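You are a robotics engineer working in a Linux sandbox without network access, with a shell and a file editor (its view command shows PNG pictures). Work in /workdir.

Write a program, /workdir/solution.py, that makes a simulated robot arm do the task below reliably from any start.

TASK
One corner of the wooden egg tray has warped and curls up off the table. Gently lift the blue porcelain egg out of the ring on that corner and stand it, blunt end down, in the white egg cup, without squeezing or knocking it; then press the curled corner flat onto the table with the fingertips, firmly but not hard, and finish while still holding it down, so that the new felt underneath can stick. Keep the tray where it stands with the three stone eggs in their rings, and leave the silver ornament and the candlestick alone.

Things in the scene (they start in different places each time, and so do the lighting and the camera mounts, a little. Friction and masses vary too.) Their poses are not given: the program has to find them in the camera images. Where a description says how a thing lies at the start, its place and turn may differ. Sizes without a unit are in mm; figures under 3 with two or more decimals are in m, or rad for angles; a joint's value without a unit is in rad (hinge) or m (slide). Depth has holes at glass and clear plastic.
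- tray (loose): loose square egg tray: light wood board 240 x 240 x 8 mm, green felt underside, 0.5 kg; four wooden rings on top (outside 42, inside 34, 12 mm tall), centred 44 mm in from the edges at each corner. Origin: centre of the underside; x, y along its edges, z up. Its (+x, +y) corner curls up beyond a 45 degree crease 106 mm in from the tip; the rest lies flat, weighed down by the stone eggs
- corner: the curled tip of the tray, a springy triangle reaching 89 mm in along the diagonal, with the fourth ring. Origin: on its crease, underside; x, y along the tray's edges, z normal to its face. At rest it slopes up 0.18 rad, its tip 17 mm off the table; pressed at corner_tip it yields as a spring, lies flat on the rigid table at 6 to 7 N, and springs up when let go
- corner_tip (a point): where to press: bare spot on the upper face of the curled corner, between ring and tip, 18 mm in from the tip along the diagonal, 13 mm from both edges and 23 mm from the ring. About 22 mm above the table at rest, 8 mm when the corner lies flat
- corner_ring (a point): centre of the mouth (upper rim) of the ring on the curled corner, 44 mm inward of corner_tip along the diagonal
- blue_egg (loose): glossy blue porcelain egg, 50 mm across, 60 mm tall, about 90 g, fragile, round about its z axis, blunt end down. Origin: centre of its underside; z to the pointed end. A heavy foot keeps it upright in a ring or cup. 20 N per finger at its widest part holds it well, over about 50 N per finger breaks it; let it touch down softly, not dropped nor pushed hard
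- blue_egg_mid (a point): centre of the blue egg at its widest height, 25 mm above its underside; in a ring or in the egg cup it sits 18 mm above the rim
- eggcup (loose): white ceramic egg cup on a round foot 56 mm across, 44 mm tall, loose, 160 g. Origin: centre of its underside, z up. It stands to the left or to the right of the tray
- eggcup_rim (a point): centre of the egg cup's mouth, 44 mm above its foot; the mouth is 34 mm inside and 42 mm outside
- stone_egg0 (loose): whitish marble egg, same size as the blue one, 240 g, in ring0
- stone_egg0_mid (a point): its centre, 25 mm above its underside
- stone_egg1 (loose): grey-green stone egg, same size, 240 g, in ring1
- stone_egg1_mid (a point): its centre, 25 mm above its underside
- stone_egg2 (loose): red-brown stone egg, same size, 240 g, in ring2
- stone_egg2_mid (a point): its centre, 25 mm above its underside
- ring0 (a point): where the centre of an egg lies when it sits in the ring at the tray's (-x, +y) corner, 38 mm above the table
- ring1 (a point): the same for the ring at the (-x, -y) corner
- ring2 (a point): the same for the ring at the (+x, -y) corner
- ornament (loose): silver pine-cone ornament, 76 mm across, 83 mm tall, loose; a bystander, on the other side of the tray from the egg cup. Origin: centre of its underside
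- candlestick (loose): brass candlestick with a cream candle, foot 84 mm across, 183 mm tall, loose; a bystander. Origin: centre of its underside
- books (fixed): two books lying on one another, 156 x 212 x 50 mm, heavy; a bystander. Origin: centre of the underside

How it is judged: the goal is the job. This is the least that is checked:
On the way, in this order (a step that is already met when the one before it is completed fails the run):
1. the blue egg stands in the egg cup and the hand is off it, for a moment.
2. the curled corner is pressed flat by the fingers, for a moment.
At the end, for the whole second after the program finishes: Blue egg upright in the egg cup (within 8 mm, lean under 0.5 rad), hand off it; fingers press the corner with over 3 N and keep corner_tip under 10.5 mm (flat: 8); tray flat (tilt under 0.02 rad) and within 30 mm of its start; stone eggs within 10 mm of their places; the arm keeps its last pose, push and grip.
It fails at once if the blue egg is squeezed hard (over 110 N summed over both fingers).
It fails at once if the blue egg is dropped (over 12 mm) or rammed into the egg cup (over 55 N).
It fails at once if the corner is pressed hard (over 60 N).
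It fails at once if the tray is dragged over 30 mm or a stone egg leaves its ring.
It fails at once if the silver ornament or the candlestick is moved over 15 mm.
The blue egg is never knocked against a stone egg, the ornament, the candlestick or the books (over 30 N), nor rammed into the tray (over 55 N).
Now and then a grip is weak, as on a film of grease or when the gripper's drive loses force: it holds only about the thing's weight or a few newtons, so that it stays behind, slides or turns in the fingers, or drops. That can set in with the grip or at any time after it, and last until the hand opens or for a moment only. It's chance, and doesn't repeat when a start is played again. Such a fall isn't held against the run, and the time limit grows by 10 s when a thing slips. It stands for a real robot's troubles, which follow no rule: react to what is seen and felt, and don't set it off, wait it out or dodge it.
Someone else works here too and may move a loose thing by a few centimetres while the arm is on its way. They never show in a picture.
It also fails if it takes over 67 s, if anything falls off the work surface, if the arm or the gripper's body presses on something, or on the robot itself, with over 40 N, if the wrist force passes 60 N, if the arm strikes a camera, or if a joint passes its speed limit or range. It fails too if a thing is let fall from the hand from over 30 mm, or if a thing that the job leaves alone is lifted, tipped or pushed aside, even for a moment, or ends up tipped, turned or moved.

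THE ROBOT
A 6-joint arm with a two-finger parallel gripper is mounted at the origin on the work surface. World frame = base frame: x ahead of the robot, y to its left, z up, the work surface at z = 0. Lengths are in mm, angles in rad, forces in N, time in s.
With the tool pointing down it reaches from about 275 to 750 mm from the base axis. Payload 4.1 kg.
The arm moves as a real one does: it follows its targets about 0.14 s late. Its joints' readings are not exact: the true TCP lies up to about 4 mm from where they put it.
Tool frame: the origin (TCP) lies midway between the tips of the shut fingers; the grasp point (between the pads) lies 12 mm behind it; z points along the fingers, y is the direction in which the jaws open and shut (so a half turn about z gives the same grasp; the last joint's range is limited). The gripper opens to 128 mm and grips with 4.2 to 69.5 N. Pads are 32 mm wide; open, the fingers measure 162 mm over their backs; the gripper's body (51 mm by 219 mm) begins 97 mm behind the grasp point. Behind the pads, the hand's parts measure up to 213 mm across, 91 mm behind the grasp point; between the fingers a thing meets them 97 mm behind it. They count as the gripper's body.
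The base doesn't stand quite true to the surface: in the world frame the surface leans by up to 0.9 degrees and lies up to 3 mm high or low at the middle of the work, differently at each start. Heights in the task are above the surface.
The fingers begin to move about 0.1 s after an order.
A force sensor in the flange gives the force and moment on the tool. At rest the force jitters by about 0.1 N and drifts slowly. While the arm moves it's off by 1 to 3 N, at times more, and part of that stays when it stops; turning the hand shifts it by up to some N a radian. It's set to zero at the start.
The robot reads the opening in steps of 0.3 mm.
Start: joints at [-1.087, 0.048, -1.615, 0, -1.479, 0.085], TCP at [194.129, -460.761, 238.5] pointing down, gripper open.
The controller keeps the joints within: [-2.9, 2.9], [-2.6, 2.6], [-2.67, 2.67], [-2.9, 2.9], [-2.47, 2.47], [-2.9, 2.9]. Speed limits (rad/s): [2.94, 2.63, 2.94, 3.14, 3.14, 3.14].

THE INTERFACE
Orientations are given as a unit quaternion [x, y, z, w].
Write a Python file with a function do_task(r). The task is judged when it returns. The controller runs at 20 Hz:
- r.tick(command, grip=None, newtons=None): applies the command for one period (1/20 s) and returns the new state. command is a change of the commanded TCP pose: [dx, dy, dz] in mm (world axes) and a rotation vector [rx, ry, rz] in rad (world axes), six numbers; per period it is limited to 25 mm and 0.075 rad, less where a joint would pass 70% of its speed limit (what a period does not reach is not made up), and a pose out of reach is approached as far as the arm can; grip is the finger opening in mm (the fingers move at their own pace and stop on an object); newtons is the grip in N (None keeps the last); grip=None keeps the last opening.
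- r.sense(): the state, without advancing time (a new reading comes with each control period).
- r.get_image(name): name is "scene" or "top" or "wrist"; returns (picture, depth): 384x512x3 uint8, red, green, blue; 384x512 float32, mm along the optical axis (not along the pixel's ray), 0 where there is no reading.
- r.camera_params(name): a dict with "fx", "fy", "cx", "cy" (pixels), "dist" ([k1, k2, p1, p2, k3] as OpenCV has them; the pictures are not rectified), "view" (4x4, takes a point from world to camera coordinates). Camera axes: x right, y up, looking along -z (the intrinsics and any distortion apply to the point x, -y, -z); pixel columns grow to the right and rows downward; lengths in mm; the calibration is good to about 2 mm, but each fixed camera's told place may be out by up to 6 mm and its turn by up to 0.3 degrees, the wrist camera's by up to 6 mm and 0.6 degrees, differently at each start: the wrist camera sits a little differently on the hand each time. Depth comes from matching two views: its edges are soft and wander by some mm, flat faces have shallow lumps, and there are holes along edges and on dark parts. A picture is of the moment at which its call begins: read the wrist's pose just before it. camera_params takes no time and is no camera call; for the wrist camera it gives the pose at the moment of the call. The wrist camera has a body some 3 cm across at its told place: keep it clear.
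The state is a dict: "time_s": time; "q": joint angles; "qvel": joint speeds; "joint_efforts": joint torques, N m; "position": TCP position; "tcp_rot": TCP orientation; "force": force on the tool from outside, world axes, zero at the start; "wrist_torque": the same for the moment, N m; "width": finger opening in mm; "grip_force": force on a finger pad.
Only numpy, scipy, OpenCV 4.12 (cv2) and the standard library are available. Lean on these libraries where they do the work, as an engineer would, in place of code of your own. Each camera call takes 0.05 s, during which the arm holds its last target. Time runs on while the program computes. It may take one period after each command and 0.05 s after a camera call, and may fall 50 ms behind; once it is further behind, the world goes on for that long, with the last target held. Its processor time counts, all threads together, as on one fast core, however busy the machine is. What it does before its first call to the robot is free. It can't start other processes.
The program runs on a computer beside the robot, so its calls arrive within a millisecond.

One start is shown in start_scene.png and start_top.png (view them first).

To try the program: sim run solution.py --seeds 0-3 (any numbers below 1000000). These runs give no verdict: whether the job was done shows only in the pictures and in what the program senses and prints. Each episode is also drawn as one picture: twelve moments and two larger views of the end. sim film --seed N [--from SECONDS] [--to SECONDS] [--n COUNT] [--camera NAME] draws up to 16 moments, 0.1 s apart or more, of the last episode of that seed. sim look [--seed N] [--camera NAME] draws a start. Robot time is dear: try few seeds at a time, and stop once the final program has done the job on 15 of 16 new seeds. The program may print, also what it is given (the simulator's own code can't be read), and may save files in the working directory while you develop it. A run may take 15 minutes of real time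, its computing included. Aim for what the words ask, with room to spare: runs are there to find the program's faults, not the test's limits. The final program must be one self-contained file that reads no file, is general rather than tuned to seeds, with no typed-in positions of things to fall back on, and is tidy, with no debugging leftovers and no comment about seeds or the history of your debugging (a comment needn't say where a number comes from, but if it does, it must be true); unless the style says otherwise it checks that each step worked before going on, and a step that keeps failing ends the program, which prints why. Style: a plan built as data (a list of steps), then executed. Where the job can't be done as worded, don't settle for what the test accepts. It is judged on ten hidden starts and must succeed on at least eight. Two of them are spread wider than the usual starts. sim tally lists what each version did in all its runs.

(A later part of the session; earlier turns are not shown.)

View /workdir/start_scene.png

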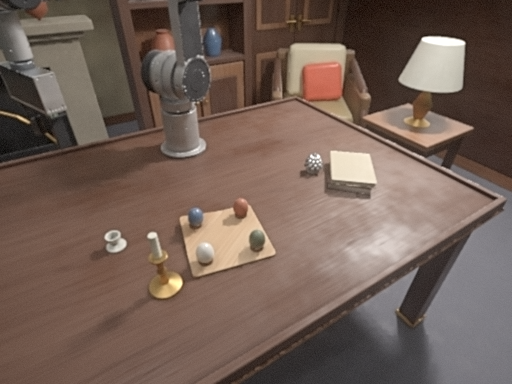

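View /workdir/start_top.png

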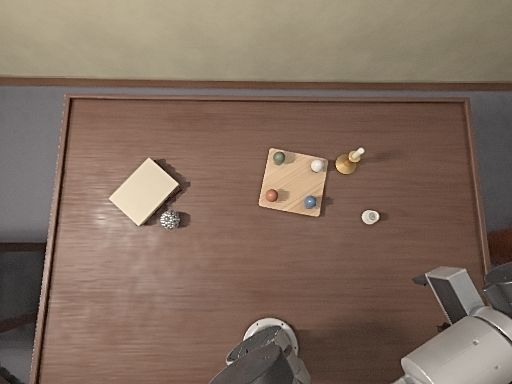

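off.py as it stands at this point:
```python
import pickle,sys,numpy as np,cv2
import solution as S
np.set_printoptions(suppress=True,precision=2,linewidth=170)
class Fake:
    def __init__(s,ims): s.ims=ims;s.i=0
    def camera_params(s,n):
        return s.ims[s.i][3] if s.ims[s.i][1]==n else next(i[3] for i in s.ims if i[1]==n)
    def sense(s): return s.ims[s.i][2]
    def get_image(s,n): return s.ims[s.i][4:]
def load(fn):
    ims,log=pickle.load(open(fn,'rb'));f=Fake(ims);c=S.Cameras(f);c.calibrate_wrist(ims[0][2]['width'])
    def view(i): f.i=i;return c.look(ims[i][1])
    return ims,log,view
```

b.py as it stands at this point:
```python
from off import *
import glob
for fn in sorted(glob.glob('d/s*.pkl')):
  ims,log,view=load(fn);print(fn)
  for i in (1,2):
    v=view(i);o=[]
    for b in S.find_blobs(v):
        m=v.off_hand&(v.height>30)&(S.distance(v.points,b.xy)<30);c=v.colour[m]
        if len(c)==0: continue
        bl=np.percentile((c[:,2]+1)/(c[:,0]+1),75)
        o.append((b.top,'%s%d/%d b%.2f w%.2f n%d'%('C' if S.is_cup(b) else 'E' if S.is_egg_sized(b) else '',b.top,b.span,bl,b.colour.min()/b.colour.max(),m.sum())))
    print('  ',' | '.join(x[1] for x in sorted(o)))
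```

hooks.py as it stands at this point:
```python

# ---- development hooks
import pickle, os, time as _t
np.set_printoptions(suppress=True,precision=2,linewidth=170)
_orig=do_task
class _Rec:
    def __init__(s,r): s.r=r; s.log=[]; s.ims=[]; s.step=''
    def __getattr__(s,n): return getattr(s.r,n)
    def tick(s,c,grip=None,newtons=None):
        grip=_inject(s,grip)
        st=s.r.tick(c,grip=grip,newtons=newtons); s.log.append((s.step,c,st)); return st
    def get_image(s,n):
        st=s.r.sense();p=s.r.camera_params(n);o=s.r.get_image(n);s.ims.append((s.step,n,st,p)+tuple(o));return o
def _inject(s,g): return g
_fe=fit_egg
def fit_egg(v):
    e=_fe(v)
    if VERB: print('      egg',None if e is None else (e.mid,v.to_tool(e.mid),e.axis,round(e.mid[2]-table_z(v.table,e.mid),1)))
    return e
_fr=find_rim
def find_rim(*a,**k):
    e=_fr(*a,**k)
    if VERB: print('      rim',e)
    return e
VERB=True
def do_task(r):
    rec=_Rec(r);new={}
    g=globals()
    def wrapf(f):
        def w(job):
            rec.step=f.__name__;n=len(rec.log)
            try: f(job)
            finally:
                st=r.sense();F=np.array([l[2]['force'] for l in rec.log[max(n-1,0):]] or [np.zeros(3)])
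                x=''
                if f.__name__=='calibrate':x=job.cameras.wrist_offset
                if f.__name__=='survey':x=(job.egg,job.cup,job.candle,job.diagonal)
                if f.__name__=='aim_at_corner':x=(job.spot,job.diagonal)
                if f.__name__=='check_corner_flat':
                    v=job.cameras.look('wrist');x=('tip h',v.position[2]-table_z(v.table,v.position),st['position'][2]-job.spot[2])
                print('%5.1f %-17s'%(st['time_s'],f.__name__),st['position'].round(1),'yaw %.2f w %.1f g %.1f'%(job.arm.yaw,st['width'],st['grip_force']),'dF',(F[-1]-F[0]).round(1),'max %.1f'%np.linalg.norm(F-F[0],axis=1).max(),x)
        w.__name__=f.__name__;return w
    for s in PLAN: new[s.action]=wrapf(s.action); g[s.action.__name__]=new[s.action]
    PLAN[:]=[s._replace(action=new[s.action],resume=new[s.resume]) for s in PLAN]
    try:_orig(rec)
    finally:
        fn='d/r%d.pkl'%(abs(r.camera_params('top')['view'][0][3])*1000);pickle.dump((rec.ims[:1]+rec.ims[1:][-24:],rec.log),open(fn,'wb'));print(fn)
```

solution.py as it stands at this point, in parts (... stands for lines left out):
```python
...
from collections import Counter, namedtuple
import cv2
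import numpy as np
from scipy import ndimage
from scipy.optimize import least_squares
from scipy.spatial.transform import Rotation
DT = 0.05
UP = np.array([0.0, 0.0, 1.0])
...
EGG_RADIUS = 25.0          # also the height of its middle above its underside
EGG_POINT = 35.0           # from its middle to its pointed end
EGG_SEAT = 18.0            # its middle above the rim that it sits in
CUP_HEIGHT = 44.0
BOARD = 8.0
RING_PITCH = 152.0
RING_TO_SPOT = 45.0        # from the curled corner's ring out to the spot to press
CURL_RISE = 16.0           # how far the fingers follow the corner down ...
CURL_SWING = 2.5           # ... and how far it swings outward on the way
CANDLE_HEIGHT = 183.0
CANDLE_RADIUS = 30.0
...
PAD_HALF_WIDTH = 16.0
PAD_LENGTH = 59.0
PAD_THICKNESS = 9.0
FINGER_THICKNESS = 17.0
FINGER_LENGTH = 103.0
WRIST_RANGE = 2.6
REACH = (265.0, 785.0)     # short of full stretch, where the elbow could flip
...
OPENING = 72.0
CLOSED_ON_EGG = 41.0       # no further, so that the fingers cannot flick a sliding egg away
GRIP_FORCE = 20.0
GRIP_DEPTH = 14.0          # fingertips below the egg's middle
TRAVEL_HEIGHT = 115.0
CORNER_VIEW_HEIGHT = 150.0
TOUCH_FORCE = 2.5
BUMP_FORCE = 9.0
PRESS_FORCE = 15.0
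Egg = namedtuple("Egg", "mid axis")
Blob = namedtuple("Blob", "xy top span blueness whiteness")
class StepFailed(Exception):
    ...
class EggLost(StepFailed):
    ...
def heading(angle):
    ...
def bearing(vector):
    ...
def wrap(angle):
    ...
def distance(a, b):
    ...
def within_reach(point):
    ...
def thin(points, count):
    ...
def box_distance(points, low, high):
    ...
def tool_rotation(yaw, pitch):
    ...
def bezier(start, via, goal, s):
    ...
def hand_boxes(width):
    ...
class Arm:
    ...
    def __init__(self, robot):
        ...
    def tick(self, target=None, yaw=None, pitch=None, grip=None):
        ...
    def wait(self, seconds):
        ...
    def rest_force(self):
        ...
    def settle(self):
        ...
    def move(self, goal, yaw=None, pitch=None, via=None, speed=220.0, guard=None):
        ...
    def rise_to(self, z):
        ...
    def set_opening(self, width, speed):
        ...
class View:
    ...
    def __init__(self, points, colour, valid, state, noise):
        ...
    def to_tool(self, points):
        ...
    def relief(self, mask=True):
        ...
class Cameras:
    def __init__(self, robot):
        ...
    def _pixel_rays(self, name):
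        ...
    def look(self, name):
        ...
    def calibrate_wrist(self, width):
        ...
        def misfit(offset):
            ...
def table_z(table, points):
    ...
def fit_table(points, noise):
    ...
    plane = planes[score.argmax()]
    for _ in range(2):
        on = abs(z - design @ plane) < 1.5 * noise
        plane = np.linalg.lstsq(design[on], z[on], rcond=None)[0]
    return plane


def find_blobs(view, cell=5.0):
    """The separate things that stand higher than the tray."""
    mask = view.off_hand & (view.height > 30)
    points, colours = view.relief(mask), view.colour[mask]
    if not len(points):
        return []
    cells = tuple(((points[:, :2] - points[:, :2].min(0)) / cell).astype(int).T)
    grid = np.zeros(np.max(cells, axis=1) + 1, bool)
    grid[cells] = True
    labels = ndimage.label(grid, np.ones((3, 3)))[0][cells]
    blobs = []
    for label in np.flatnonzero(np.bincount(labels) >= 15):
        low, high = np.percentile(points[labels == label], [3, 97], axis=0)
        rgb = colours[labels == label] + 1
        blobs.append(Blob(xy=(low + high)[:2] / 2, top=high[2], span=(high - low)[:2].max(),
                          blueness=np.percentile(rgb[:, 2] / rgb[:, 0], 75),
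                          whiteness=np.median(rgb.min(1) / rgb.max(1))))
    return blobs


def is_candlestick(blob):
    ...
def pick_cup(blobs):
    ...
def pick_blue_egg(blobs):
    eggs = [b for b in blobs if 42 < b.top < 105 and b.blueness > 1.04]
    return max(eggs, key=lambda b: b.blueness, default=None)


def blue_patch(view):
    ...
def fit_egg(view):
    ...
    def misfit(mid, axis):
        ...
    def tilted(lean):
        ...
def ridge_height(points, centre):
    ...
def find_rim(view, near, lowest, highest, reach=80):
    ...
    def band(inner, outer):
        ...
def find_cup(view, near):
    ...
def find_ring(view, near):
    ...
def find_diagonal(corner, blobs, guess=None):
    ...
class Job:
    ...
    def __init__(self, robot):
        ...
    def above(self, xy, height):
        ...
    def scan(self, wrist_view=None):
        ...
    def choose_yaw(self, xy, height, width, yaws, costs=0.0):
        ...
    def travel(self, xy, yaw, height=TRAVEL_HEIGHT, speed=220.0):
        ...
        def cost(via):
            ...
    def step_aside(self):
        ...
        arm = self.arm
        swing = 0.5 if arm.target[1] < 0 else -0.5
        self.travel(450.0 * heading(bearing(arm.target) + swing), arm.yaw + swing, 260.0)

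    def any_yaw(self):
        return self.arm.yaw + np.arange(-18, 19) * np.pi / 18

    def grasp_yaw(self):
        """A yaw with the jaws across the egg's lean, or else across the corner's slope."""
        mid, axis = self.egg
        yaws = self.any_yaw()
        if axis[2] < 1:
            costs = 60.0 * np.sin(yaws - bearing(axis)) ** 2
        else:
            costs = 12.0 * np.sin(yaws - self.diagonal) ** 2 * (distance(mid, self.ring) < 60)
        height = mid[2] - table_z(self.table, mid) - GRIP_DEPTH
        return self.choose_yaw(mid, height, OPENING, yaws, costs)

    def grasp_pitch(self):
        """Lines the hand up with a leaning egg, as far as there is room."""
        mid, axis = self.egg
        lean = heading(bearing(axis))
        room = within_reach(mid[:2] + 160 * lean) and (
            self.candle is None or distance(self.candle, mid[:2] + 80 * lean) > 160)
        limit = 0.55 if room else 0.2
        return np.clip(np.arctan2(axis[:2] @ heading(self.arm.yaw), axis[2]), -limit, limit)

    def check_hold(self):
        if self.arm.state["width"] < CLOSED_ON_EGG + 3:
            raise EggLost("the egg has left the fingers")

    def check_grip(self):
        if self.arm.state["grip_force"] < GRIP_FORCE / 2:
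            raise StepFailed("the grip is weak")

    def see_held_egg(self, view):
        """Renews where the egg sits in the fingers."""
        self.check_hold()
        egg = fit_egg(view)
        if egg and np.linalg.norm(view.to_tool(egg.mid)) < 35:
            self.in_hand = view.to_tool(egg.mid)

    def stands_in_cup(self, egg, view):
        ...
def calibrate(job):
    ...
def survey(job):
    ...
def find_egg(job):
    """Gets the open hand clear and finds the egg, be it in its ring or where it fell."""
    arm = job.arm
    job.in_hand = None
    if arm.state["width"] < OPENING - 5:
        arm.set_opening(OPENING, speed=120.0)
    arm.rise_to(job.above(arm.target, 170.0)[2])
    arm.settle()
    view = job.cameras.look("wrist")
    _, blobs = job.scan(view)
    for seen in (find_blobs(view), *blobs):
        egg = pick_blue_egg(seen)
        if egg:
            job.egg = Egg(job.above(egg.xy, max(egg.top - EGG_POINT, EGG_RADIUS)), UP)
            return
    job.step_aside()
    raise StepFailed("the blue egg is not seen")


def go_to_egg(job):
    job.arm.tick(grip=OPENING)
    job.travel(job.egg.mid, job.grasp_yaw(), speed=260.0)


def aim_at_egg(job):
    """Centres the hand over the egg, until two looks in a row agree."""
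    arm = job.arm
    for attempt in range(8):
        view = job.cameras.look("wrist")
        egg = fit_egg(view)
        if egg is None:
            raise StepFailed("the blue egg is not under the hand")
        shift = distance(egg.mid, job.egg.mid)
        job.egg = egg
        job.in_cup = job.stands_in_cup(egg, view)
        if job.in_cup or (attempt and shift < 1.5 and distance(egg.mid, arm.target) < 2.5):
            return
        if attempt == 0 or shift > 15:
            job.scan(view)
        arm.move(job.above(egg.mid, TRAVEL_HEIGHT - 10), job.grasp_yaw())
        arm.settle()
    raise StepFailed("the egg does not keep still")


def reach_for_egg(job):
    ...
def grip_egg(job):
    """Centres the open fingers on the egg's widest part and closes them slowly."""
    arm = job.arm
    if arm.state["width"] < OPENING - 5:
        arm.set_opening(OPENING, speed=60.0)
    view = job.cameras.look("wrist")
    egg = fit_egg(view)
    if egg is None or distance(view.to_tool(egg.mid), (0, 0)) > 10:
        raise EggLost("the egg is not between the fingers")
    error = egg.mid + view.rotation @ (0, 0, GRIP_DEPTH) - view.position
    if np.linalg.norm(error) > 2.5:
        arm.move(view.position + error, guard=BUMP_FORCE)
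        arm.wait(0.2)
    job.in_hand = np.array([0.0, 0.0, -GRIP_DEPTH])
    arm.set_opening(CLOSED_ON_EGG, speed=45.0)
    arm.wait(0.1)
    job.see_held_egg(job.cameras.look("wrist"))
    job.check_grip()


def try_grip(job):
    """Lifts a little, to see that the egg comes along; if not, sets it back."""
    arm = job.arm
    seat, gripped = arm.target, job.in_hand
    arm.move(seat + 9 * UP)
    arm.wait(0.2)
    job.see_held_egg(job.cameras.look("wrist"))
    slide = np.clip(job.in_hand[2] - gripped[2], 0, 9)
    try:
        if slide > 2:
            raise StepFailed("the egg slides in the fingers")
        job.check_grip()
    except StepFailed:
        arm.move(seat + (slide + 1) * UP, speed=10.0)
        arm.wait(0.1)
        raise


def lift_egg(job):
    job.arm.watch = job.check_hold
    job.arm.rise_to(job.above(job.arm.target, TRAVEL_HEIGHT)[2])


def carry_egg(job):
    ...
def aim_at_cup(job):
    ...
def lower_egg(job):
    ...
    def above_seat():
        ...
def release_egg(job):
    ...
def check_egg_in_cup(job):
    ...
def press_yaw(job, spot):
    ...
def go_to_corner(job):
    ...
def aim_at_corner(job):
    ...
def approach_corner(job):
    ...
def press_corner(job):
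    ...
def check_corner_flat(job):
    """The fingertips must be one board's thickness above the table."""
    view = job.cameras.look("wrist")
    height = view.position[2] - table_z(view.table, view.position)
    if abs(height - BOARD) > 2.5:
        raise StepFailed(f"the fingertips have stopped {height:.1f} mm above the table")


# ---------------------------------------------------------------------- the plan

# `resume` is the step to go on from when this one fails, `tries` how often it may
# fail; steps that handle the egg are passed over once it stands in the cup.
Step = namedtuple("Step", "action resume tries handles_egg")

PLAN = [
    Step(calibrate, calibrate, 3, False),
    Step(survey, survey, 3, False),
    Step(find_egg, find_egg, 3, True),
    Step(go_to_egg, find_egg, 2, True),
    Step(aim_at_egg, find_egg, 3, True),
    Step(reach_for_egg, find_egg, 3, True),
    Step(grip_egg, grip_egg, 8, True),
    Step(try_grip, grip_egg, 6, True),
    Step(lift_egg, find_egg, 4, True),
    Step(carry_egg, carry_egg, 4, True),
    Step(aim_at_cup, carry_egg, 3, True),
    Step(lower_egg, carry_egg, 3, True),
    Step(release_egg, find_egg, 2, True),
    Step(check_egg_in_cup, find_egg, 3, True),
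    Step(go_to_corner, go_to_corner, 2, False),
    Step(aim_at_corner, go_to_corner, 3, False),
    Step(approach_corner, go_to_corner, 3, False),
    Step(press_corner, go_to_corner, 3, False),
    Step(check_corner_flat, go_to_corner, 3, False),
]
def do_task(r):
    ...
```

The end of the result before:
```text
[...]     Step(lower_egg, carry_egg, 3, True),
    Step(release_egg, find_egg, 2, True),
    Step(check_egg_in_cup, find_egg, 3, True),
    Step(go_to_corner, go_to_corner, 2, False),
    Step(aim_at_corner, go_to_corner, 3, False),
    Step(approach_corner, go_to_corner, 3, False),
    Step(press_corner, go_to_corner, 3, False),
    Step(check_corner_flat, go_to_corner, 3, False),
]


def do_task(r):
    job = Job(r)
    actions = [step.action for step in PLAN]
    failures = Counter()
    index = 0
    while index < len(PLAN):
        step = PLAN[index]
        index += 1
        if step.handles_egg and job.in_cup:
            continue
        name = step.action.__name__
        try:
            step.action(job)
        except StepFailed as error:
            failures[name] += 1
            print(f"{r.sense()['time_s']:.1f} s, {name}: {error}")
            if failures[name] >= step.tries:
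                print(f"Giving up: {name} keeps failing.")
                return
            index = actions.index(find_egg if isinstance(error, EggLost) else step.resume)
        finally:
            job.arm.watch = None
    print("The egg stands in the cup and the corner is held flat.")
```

```bash
cd /workdir; python3 - <<'E'
s=open('solution.py').read()
def rep(a,b):
    global s
    assert s.count(a)==1,a
    s=s.replace(a,b)
def between(a,b,new):
    global s
    i=s.index(a);j=s.index(b,i);s=s[:i]+new+s[j:]
rep('''def find_blobs(view, cell=5.0):
    """The separate things that stand higher than the tray."""
    mask = view.off_hand & (view.height > 30)''','''def find_blobs(view, mask=True, cell=5.0):
    """The separate things, within a pixel mask, that stand higher than the tray."""
    mask = view.off_hand & (view.height > 30) & mask''')
rep('42 < b.top < 105','42 < b.top < 115')
between('''    _, blobs = job.scan(view)
    for seen in (find''','def go_to_egg','''    views = [view, *job.scan(view)[0]]
    egg = pick_blue_egg([blob for v in views
                         for blob in find_blobs(v, v.colour[..., 2] > 1.08 * v.colour[..., 0])])
    if egg is None:
        job.step_aside()
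        raise StepFailed("the blue egg is not seen")
    job.egg = Egg(job.above(egg.xy, max(egg.top - EGG_POINT, EGG_RADIUS)), UP)


''')
between('''        height = mid[2] - table_z(self.table, mid) - GRIP_DEPTH''','    def grasp_pitch','''        return self.choose_yaw(mid, self.egg_height() - GRIP_DEPTH, OPENING, yaws, costs)

''')
rep('''    def grasp_yaw(self):''','''    def egg_height(self):
        return self.egg.mid[2] - table_z(self.table, self.egg.mid)

    def hover_height(self):
        return max(TRAVEL_HEIGHT, self.egg_height() + EGG_POINT + 20)

    def grasp_yaw(self):''')
rep('job.grasp_yaw(), speed=260.0','job.grasp_yaw(), job.hover_height(), speed=260.0')
rep('job.above(egg.mid, TRAVEL_HEIGHT - 10)','job.above(egg.mid, job.hover_height() - 5)')
between('    def check_hold','    def see_held_egg','''    def check_hold(self):
        if self.arm.state["width"] < CLOSED_ON_EGG + 3 and self.arm.state["grip_force"] < 1:
            raise EggLost("the egg has left the fingers")

    def grip_is_weak(self):
        return self.arm.state["grip_force"] < GRIP_FORCE / 2

''')
rep('''    job.check_grip()


def try''','''    if job.grip_is_weak():
        raise StepFailed("the grip is weak")


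def try''')
between('''    try:
        if slide > 2''','def lift_egg','''    if slide > 2 or job.grip_is_weak():
        arm.move(seat + (slide + 1) * UP, speed=10.0)
        arm.wait(0.1)
        raise StepFailed("the egg is not held firmly")


''')
rep('''# `resume` is the step to go on from when this one fails, `tries` how often it may
# fail; steps that handle the egg are passed over once it stands in the cup.''','''# When a step fails, the plan goes on from its `resume` step, or from find_egg if the
# egg is lost; it ends once a step has failed `tries` times. Steps that handle the egg
# are passed over once the egg stands in the cup.''')
rep('Step(lower_egg, carry_egg, 3','Step(lower_egg, carry_egg, 4')
open('solution.py','w').write(s)
E
cat > b.py <<'E'
from off import *
import glob
for fn in sorted(glob.glob('d/s*.pkl')):
  ims,log,view=load(fn);o=[]
  for i in (0,1,2):
    v=view(i);o.append([(int(b.top),round(float(b.blueness),2)) for b in S.find_blobs(v,v.colour[...,2]>1.08*v.colour[...,0])])
  print(o)
E
python3 b.py; rm d/r*
(cat solution.py hooks.py inj.py | sed 's/^VERB=True/VERB=False/'; cat <<'E'
STEP='carry_egg';AT=10
_d2=do_task
def do_task(r):
    _d2(r)
    print([round(float(r.tick([0]*6)['force'][2]),1) for i in range(40)][::4])
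E
) > dev.py; sim run dev.py --seeds 15 | cut -c1-135
```

```text
[[], [(79, 1.3)], [(76, 1.18)]]
[[], [(79, 1.2)], [(75, 1.15)]]
[[], [(78, 1.21)], [(76, 1.17)]]
[[], [(78, 1.31)], [(76, 1.2)]]
[[], [(79, 1.29)], [(76, 1.31)]]
[[], [(78, 1.3)], [(75, 1.37)]]
[[], [(79, 1.31)], [(77, 1.19)]]
[[], [(76, 1.35)], [(77, 1.39)]]
[[], [(79, 1.31)], [(76, 1.24)]]
[[], [(78, 1.27)], [(75, 1.29)]]
[[], [(78, 1.26)], [(76, 1.4)]]
[[], [(77, 1.29)], [(75, 1.38)]]
[[], [(80, 1.29)], [(77, 1.42)]]
[[], [(80, 1.3)], [(74, 1.32)]]
seed 15: ran (43.89 s, 0.14 s of it while the program computed)
  peaks (forces smoothed over 0.04 s; joint_speed as a share of its limit): {'wrist_N': 18.92, 'joint_speed': 0.46}
  printed:
      0.1 calibrate         [ 194.1 -460.7  238.3] yaw -1.17 w 128.5 g 0.0 dF [0. 0. 0.] max 0.0 [-0.52  5.2   2.86]
      0.2 survey            [ 194.1 -460.7  238.3] yaw -1.17 w 128.5 g 0.0 dF [0. 0. 0.] max 0.0 (None, array([557.75, 320.72]), array(
      0.7 find_egg          [ 194.1 -460.7  238.3] yaw -1.17 w 128.5 g 0.0 dF [-0.1  0.   0.1] max 0.4 
      4.0 go_to_egg         [473.7 232.2 119.9] yaw -1.17 w 72.1 g 0.0 dF [-0.7 -0.   0.6] max 3.3 
      5.2 aim_at_egg        [465.6 234.6 114.2] yaw -0.65 w 72.1 g 0.0 dF [-0.7  0.2  0.7] max 1.4 
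      6.7 reach_for_egg     [465.5 234.7  27.9] yaw -0.65 w 72.1 g 0.0 dF [-0.3  0.1 -0.3] max 2.1 
      7.8 grip_egg          [465.1 234.5  27.4] yaw -0.65 w 49.1 g 20.0 dF [-0.7 -0.   1.9] max 2.1 
      8.7 try_grip          [465.6 234.7  37.1] yaw -0.65 w 49.1 g 20.0 dF [ 0.8  0.2 -3.6] max 3.8 
      9.6 lift_egg          [466.5 235.3 118.3] yaw -0.65 w 49.1 g 20.0 dF [-0.3 -0.3 -0.1] max 1.4 
     10.6 carry_egg         [535.4 315.9 119.1] yaw -1.44 w 42.4 g 0.0 dF [1.3 1.1 2. ] max 3.3 
    10.6 s, carry_egg: the egg has left the fingers
     12.4 find_egg          [548.1 330.6 175.5] yaw -1.44 w 72.1 g 0.0 dF [ 0.2 -1.9 -0.8] max 3.2 
     13.8 go_to_egg         [508.6 299.2 120.6] yaw -1.96 w 72.1 g 0.0 dF [ 0.9 -0.7  0.4] max 2.3 
     14.8 aim_at_egg        [503.3 296.2 115.4] yaw -1.96 w 72.1 g 0.0 dF [0.9 0.4 0.2] max 1.4 
     16.6 reach_for_egg     [500.9 290.3  12.1] yaw -1.96 w 72.1 g 0.0 dF [-0.4 -0.7 -1.3] max 2.8 
     17.8 grip_egg          [500.8 290.1  11.2] yaw -1.96 w 49.1 g 20.0 dF [ 0.1  0.2 -0. ] max 0.9 
     18.6 try_grip          [501.1 290.4  20.8] yaw -1.96 w 49.1 g 20.0 dF [ 0.1  0.5 -1.2] max 1.3 
     19.8 lift_egg          [500.8 288.6 122. ] yaw -1.96 w 49.1 g 20.0 dF [-0.7 -0.8  1.5] max 2.7 
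     24.1 carry_egg         [544.2 305.9 120.3] yaw 0.83 w 49.1 g 20.0 dF [-4.  -0.3 -0.8] max 5.1 
     25.4 aim_at_cup        [566.8 328.1 120.9] yaw 0.83 w 49.1 g 20.0 dF [0.3 0.3 0.1] max 1.8 
     28.8 lower_egg         [567.1 327.3  47.5] yaw 0.83 w 49.1 g 20.0 dF [0.1 0.9 6.6] max 6.7 
     30.6 release_egg       [567.8 327.8 154.6] yaw 0.83 w 72.1 g 0.0 dF [-0.3 -1.5 -4.3] max 6.5 
     30.9 check_egg_in_cup  [566.4 326.8 155. ] yaw 0.83 w 72.1 g 0.0 dF [-0.1  0.6 -0.9] max 1.4 
     32.5 go_to_corner      [463.9 238.8 153.5] yaw 0.43 w 72.1 g 0.0 dF [ 0.5  0.7 -0.1] max 2.2 
     33.5 aim_at_corner     [443.3 277.7 124.6] yaw 0.44 w 0.5 g 0.0 dF [-0.8  0.2  0.3] max 1.9 (array([443.37, 279.29,   7.5 ]), np.f
     35.0 approach_corner   [443.9 279.6  36.5] yaw 0.44 w 0.5 g 0.0 dF [ 0.5 -0.8 -0.7] max 1.9 
     40.4 press_corner      [442.3 281.9   5.6] yaw 0.44 w 0.5 g 6.7 dF [ 0.7 -0.  14.6] max 19.6 
     40.5 check_corner_flat [442.3 281.9   5.6] yaw 0.44 w 0.5 g 6.7 dF [0. 0. 0.] max 0.0 ('tip h', np.float64(6.941136499647417), np.
    The egg stands in the cup and the corner is held flat.
    d/r48174.pkl
    [14.6, 14.8, 14.7, 14.5, 14.8, 14.5, 14.6, 14.4, 14.5, 15.0]
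seed 15 drawn, picture: /workdir/pics/film_36_15.png
1 run
```

```bash
cd /workdir; python3 -c "
import pickle,numpy as np
ims,log=pickle.load(open('d/r48174.pkl','rb'))
L=[l[2] for l in log if l[0]=='press_corner'];f0=np.mean([s['force'][2] for s in L[:5]])
print([(round(float(s['position'][2]-7.5),1),round(float(s['force'][2]-f0),1)) for s in L[::3]])
"; python3 -m pyflakes solution.py 2>&1 | head; awk 'length>100' solution.py; sim run solution.py --seeds 100-107
```

```text
[(29.0, 0.1), (28.8, 0.1), (28.4, 0.5), (26.7, 0.6), (24.0, 0.6), (21.7, 0.7), (19.7, 1.0), (17.4, 0.2), (15.1, 1.6), (12.9, 1.6), (10.7, 2.0), (8.5, 3.0), (6.3, 3.7), (4.3, 4.1), (3.0, 5.4), (2.2, 5.0), (1.5, 5.4), (1.1, 5.0), (0.8, 5.8), (0.5, 5.9), (0.1, 5.7), (-0.2, 6.2), (-0.5, 6.1), (-0.8, 6.4), (-1.1, 6.3), (-1.3, 6.5), (-1.7, 6.3), (-1.8, 10.4), (-1.8, 12.9), (-1.9, 13.9), (-1.8, 16.8), (-1.9, 18.8), (-1.9, 19.5), (-1.9, 16.2), (-1.9, 14.3), (-1.9, 14.4)]
    angles = np.arange(-np.pi, np.pi, 0.005) if guess is None else guess + np.arange(-0.6, 0.6, 0.005)
            if is_candlestick(blob) and (self.candle is None or distance(blob.xy, self.candle) < 70):
        via = min(((start + goal) / 2 + bend * sideways for bend in np.linspace(-1, 1, 21)), key=cost)
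seed 100: ran (30.1 s, 0.05 s of it while the program computed)
  peaks (forces smoothed over 0.04 s; joint_speed as a share of its limit): {'wrist_N': 18.89, 'joint_speed': 0.42}
  printed:
    The egg stands in the cup and the corner is held flat.
seed 101: ran (28.35 s, 0.05 s of it while the program computed)
  peaks (forces smoothed over 0.04 s; joint_speed as a share of its limit): {'wrist_N': 18.48, 'joint_speed': 0.6}
  printed:
    The egg stands in the cup and the corner is held flat.
seed 102: ran (29.42 s, 0.07 s of it while the program computed)
  peaks (forces smoothed over 0.04 s; joint_speed as a share of its limit): {'wrist_N': 19.34, 'joint_speed': 0.46}; upsets: ['eggcup was moved 26 mm at 1.7 s']
  printed:
    11.2 s, aim_at_cup: the egg cup is not under the hand
    12.1 s, aim_at_cup: the egg cup is not under the hand
    The egg stands in the cup and the corner is held flat.
seed 103: ran (36.11 s, 0.06 s of it while the program computed)
  peaks (forces smoothed over 0.04 s; joint_speed as a share of its limit): {'wrist_N': 18.7, 'joint_speed': 0.6}; upsets: ['eggcup was moved 18 mm at 17.2 s']
  printed:
    3.2 s, aim_at_egg: the blue egg is not under the hand
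    7.0 s, aim_at_egg: the blue egg is not under the hand
    The egg stands in the cup and the corner is held flat.
seed 104: ran (30.25 s, 0.05 s of it while the program computed)
  peaks (forces smoothed over 0.04 s; joint_speed as a share of its limit): {'wrist_N': 20.82, 'joint_speed': 0.4}
  printed:
    The egg stands in the cup and the corner is held flat.
seed 105: ran (29.01 s, 0.06 s of it while the program computed)
  peaks (forces smoothed over 0.04 s; joint_speed as a share of its limit): {'wrist_N': 16.21, 'joint_speed': 0.66}; upsets: ['eggcup was moved 29 mm at 10.5 s']
  printed:
    The egg stands in the cup and the corner is held flat.
seed 106: ran (27.51 s, 0.06 s of it while the program computed)
  peaks (forces smoothed over 0.04 s; joint_speed as a share of its limit): {'wrist_N': 19.34, 'joint_speed': 0.34}
  printed:
    The egg stands in the cup and the corner is held flat.
seed 107: ran (29.25 s, 0.05 s of it while the program computed)
  peaks (forces smoothed over 0.04 s; joint_speed as a share of its limit): {'wrist_N': 19.9, 'joint_speed': 0.56}
  printed:
    The egg stands in the cup and the corner is held flat.
seed 100 drawn, picture: /workdir/pics/film_44_100.png
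seed 101 drawn, picture: /workdir/pics/film_44_101.png
seed 102 drawn, picture: /workdir/pics/film_44_102.png
seed 103 drawn, picture: /workdir/pics/film_44_103.png
seed 104 drawn, picture: /workdir/pics/film_44_104.png
seed 105 drawn, picture: /workdir/pics/film_44_105.png
seed 106 drawn, picture: /workdir/pics/film_44_106.png
seed 107 drawn, picture: /workdir/pics/film_44_107.png
8 run
```

```bash
cd /workdir; rm d/r*; sed -i 's/rec.ims\[1:\]\[-24:\]/rec.ims[1:26]/' hooks.py; (cat solution.py hooks.py; echo "PLAN[:]=PLAN[:11]") > dev.py; sim run dev.py --seeds 102-103 | cut -c1-200
```

View /workdir/pics/film_44_103.png

```text
seed 102: ran (16.1 s, 0.05 s of it while the program computed)
  peaks (forces smoothed over 0.04 s; joint_speed as a share of its limit): {'wrist_N': 2.08, 'joint_speed': 0.49}; upsets: ['eggcup was moved 26 mm at 1.6 s']
  printed:
      0.1 calibrate         [ 193.9 -460.3  237.8] yaw -1.17 w 128.5 g 0.0 dF [0. 0. 0.] max 0.0 [-2.54  0.64 -6.16]
      0.2 survey            [ 193.9 -460.3  237.8] yaw -1.17 w 128.5 g 0.0 dF [0. 0. 0.] max 0.0 (None, array([ 479.12, -279.66]), array([ 696.96, -319.16]), np.float64(-1.931592653589819))
      0.7 find_egg          [ 193.9 -460.3  237.8] yaw -1.17 w 128.5 g 0.0 dF [ 0.2 -0.3  0.1] max 0.6 
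      3.0 go_to_egg         [ 531.8 -190.4  109.2] yaw -1.70 w 72.1 g 0.0 dF [-0.5  0.4  0.7] max 2.6 
          egg (array([ 519.55, -185.84,   37.57]), array([-2.99, 12.82, 71.65]), array([0., 0., 1.]), np.float64(42.8))
          egg (array([ 519.86, -186.03,   37.57]), array([ 0.21, -0.02, 64.41]), array([0., 0., 1.]), np.float64(42.8))
      4.3 aim_at_egg        [ 519.8 -185.8  102. ] yaw -1.17 w 72.1 g 0.0 dF [ 0.8  0.2 -0.2] max 2.1 
      5.7 reach_for_egg     [ 520.2 -185.8   23.1] yaw -1.17 w 72.1 g 0.0 dF [-0.3 -0.4  0. ] max 1.7 
          egg (array([ 520.  , -186.03,   37.66]), array([  0.14,   0.28, -14.6 ]), array([0., 0., 1.]), np.float64(43.0))
          egg (array([ 520.05, -186.01,   37.64]), array([  0.24,   0.03, -14.78]), array([0., 0., 1.]), np.float64(43.1))
      6.8 grip_egg          [ 520.  -185.8   22.9] yaw -1.17 w 49.1 g 20.0 dF [-0.4 -0.2  0. ] max 0.7 
          egg (array([ 520.41, -186.12,   47.15]), array([  0.12,   0.01, -14.79]), array([0., 0., 1.]), np.float64(52.5))
      7.7 try_grip          [ 520.3 -186.    32.3] yaw -1.17 w 49.1 g 20.0 dF [ 1.  -0.1 -1.9] max 2.4 
      8.6 lift_egg          [ 521.1 -186.2  105.8] yaw -1.17 w 49.1 g 20.0 dF [-0.7  0.5  0.4] max 2.6 
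     10.2 carry_egg         [ 459.6 -273.6  105.5] yaw -0.30 w 49.1 g 20.0 dF [-0.   0.8 -0.7] max 1.8 
          egg (array([ 459.91, -273.64,  120.24]), array([  0.28,  -0.  , -14.71]), array([0., 0., 1.]), np.float64(126.2))
          rim None
     10.3 aim_at_cup        [ 459.8 -273.6  105.8] yaw -0.30 w 49.1 g 20.0 dF [0. 0. 0.] max 0.0 
    10.3 s, aim_at_cup: the egg cup is not under the hand
     11.3 carry_egg         [ 466.3 -265.1  107.7] yaw -0.82 w 49.1 g 20.0 dF [ 0.8 -1.2  1.2] max 2.2 
          egg (array([ 466.4 , -265.32,  122.42]), array([  0.26,   0.03, -14.72]), array([0., 0., 1.]), np.float64(128.4))
          rim None
     11.5 aim_at_cup        [ 466.2 -265.1  107.5] yaw -0.82 w 49.1 g 20.0 dF [0. 0. 0.] max 0.0 
    11.5 s, aim_at_cup: the egg cup is not under the hand
     13.6 carry_egg         [ 461.3 -287.4  107.1] yaw 0.40 w 49.1 g 20.0 dF [-0.7  0.5 -0.5] max 2.1 
          egg (array([ 461.42, -287.27,  121.93]), array([  0.19,  -0.1 , -14.78]), array([0., 0., 1.]), np.float64(128.0))
          rim [ 448.66 -272.07]
          egg (array([ 449.17, -272.1 ,  121.37]), array([  0.23,  -0.04, -14.69]), array([0., 0., 1.]), np.float64(127.3))
          rim [ 448.79 -272.16]
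     14.8 aim_at_cup        [ 449.  -272.2  106.7] yaw 0.40 w 49.1 g 20.0 dF [ 0.7 -0.6 -0. ] max 1.7 
    The egg stands in the cup and the corner is held flat.
    d/r40803.pkl
seed 103: ran (16.85 s, 0.05 s of it while the program computed)
  peaks (forces smoothed over 0.04 s; joint_speed as a share of its limit): {'wrist_N': 1.8, 'joint_speed': 0.52}; upsets: ['eggcup was moved 18 mm at 12.6 s']
  printed:
      0.1 calibrate         [ 193.9 -460.3  237.8] yaw -1.17 w 128.5 g 0.0 dF [0. 0. 0.] max 0.0 [ 2.45 -3.08 -1.5 ]
      0.2 survey            [ 193.9 -460.3  237.8] yaw -1.17 w 128.5 g 0.0 dF [0. 0. 0.] max 0.0 (None, array([413.67, 220.23]), array([ 692.38, -337.74]), np.float64(-2.0415926535898166))
      0.7 find_egg          [ 193.9 -460.3  237.8] yaw -1.17 w 128.5 g 0.0 dF [-0.   0.1 -0.4] max 0.6 
      3.0 go_to_egg         [ 509.5 -147.8  112.6] yaw -1.87 w 72.1 g 0.0 dF [-0.9 -1.2 -0.3] max 3.0 
          egg None
      3.1 aim_at_egg        [ 509.5 -147.8  112.4] yaw -1.87 w 72.1 g 0.0 dF [0. 0. 0.] max 0.0 
    3.1 s, aim_at_egg: the blue egg is not under the hand
      4.5 find_egg          [ 509.3 -147.5  165.2] yaw -1.87 w 72.1 g 0.0 dF [ 0.1 -0.   0.1] max 1.6 
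      5.8 go_to_egg         [ 511.1 -146.3  110.5] yaw -1.35 w 72.1 g 0.0 dF [0.5 0.7 0.3] max 1.8 
          egg (array([ 501.19, -139.08,   39.08]), array([-9.27,  8.1 , 71.42]), array([0., 0., 1.]), np.float64(43.1))
          egg (array([ 500.42, -139.39,   38.9 ]), array([ 0.81,  1.3 , 67.06]), array([0., 0., 1.]), np.float64(43.0))
      7.0 aim_at_egg        [ 501.8 -139.   105.9] yaw -1.87 w 72.1 g 0.0 dF [ 0.2 -1.  -0.2] max 2.1 
      8.4 reach_for_egg     [ 500.9 -139.3   24.7] yaw -1.87 w 72.1 g 0.0 dF [-0.8 -0.1  0.2] max 2.2 
          egg (array([ 500.8 , -139.8 ,   38.84]), array([  0.47,  -0.05, -14.17]), array([0., 0., 1.]), np.float64(43.0))
          egg (array([ 500.87, -139.83,   38.75]), array([  0.4 ,  -0.43, -14.4 ]), array([0., 0., 1.]), np.float64(42.9))
      9.7 grip_egg          [ 500.6 -139.3   24.3] yaw -1.87 w 49.1 g 20.0 dF [-0.4  0.4  0.2] max 0.8 
          egg (array([ 501.31, -140.01,   48.21]), array([  0.46,  -0.44, -14.33]), array([0., 0., 1.]), np.float64(52.4))
     10.4 try_grip          [ 501.  -139.4   33.8] yaw -1.87 w 49.1 g 20.0 dF [-0.1  0.5 -1.4] max 1.7 
     11.4 lift_egg          [ 501.8 -139.6  109.2] yaw -1.87 w 49.1 g 20.0 dF [0.4 0.1 0.8] max 1.7 
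     14.2 carry_egg         [420.  239.1 111.9] yaw -1.87 w 49.1 g 20.0 dF [-0.2 -1.1 -1. ] max 3.2 
          egg (array([420.26, 238.54, 126.27]), array([  0.43,  -0.44, -14.37]), array([0., 0., 1.]), np.float64(130.2))
          rim [411.53 190.32]
          egg (array([411.6 , 190.54, 126.06]), array([  0.42,  -0.32, -14.32]), array([0., 0., 1.]), np.float64(130.0))
          rim [411.79 191.05]
     15.6 aim_at_cup        [411.4 191.  111.8] yaw -1.87 w 49.1 g 20.0 dF [-0.2  0.5  0.7] max 2.0 
    The egg stands in the cup and the corner is held flat.
    d/r47997.pkl
seed 102 drawn, picture: /workdir/pics/film_46_102.png
seed 103 drawn, picture: /workdir/pics/film_46_103.png
2 run
```

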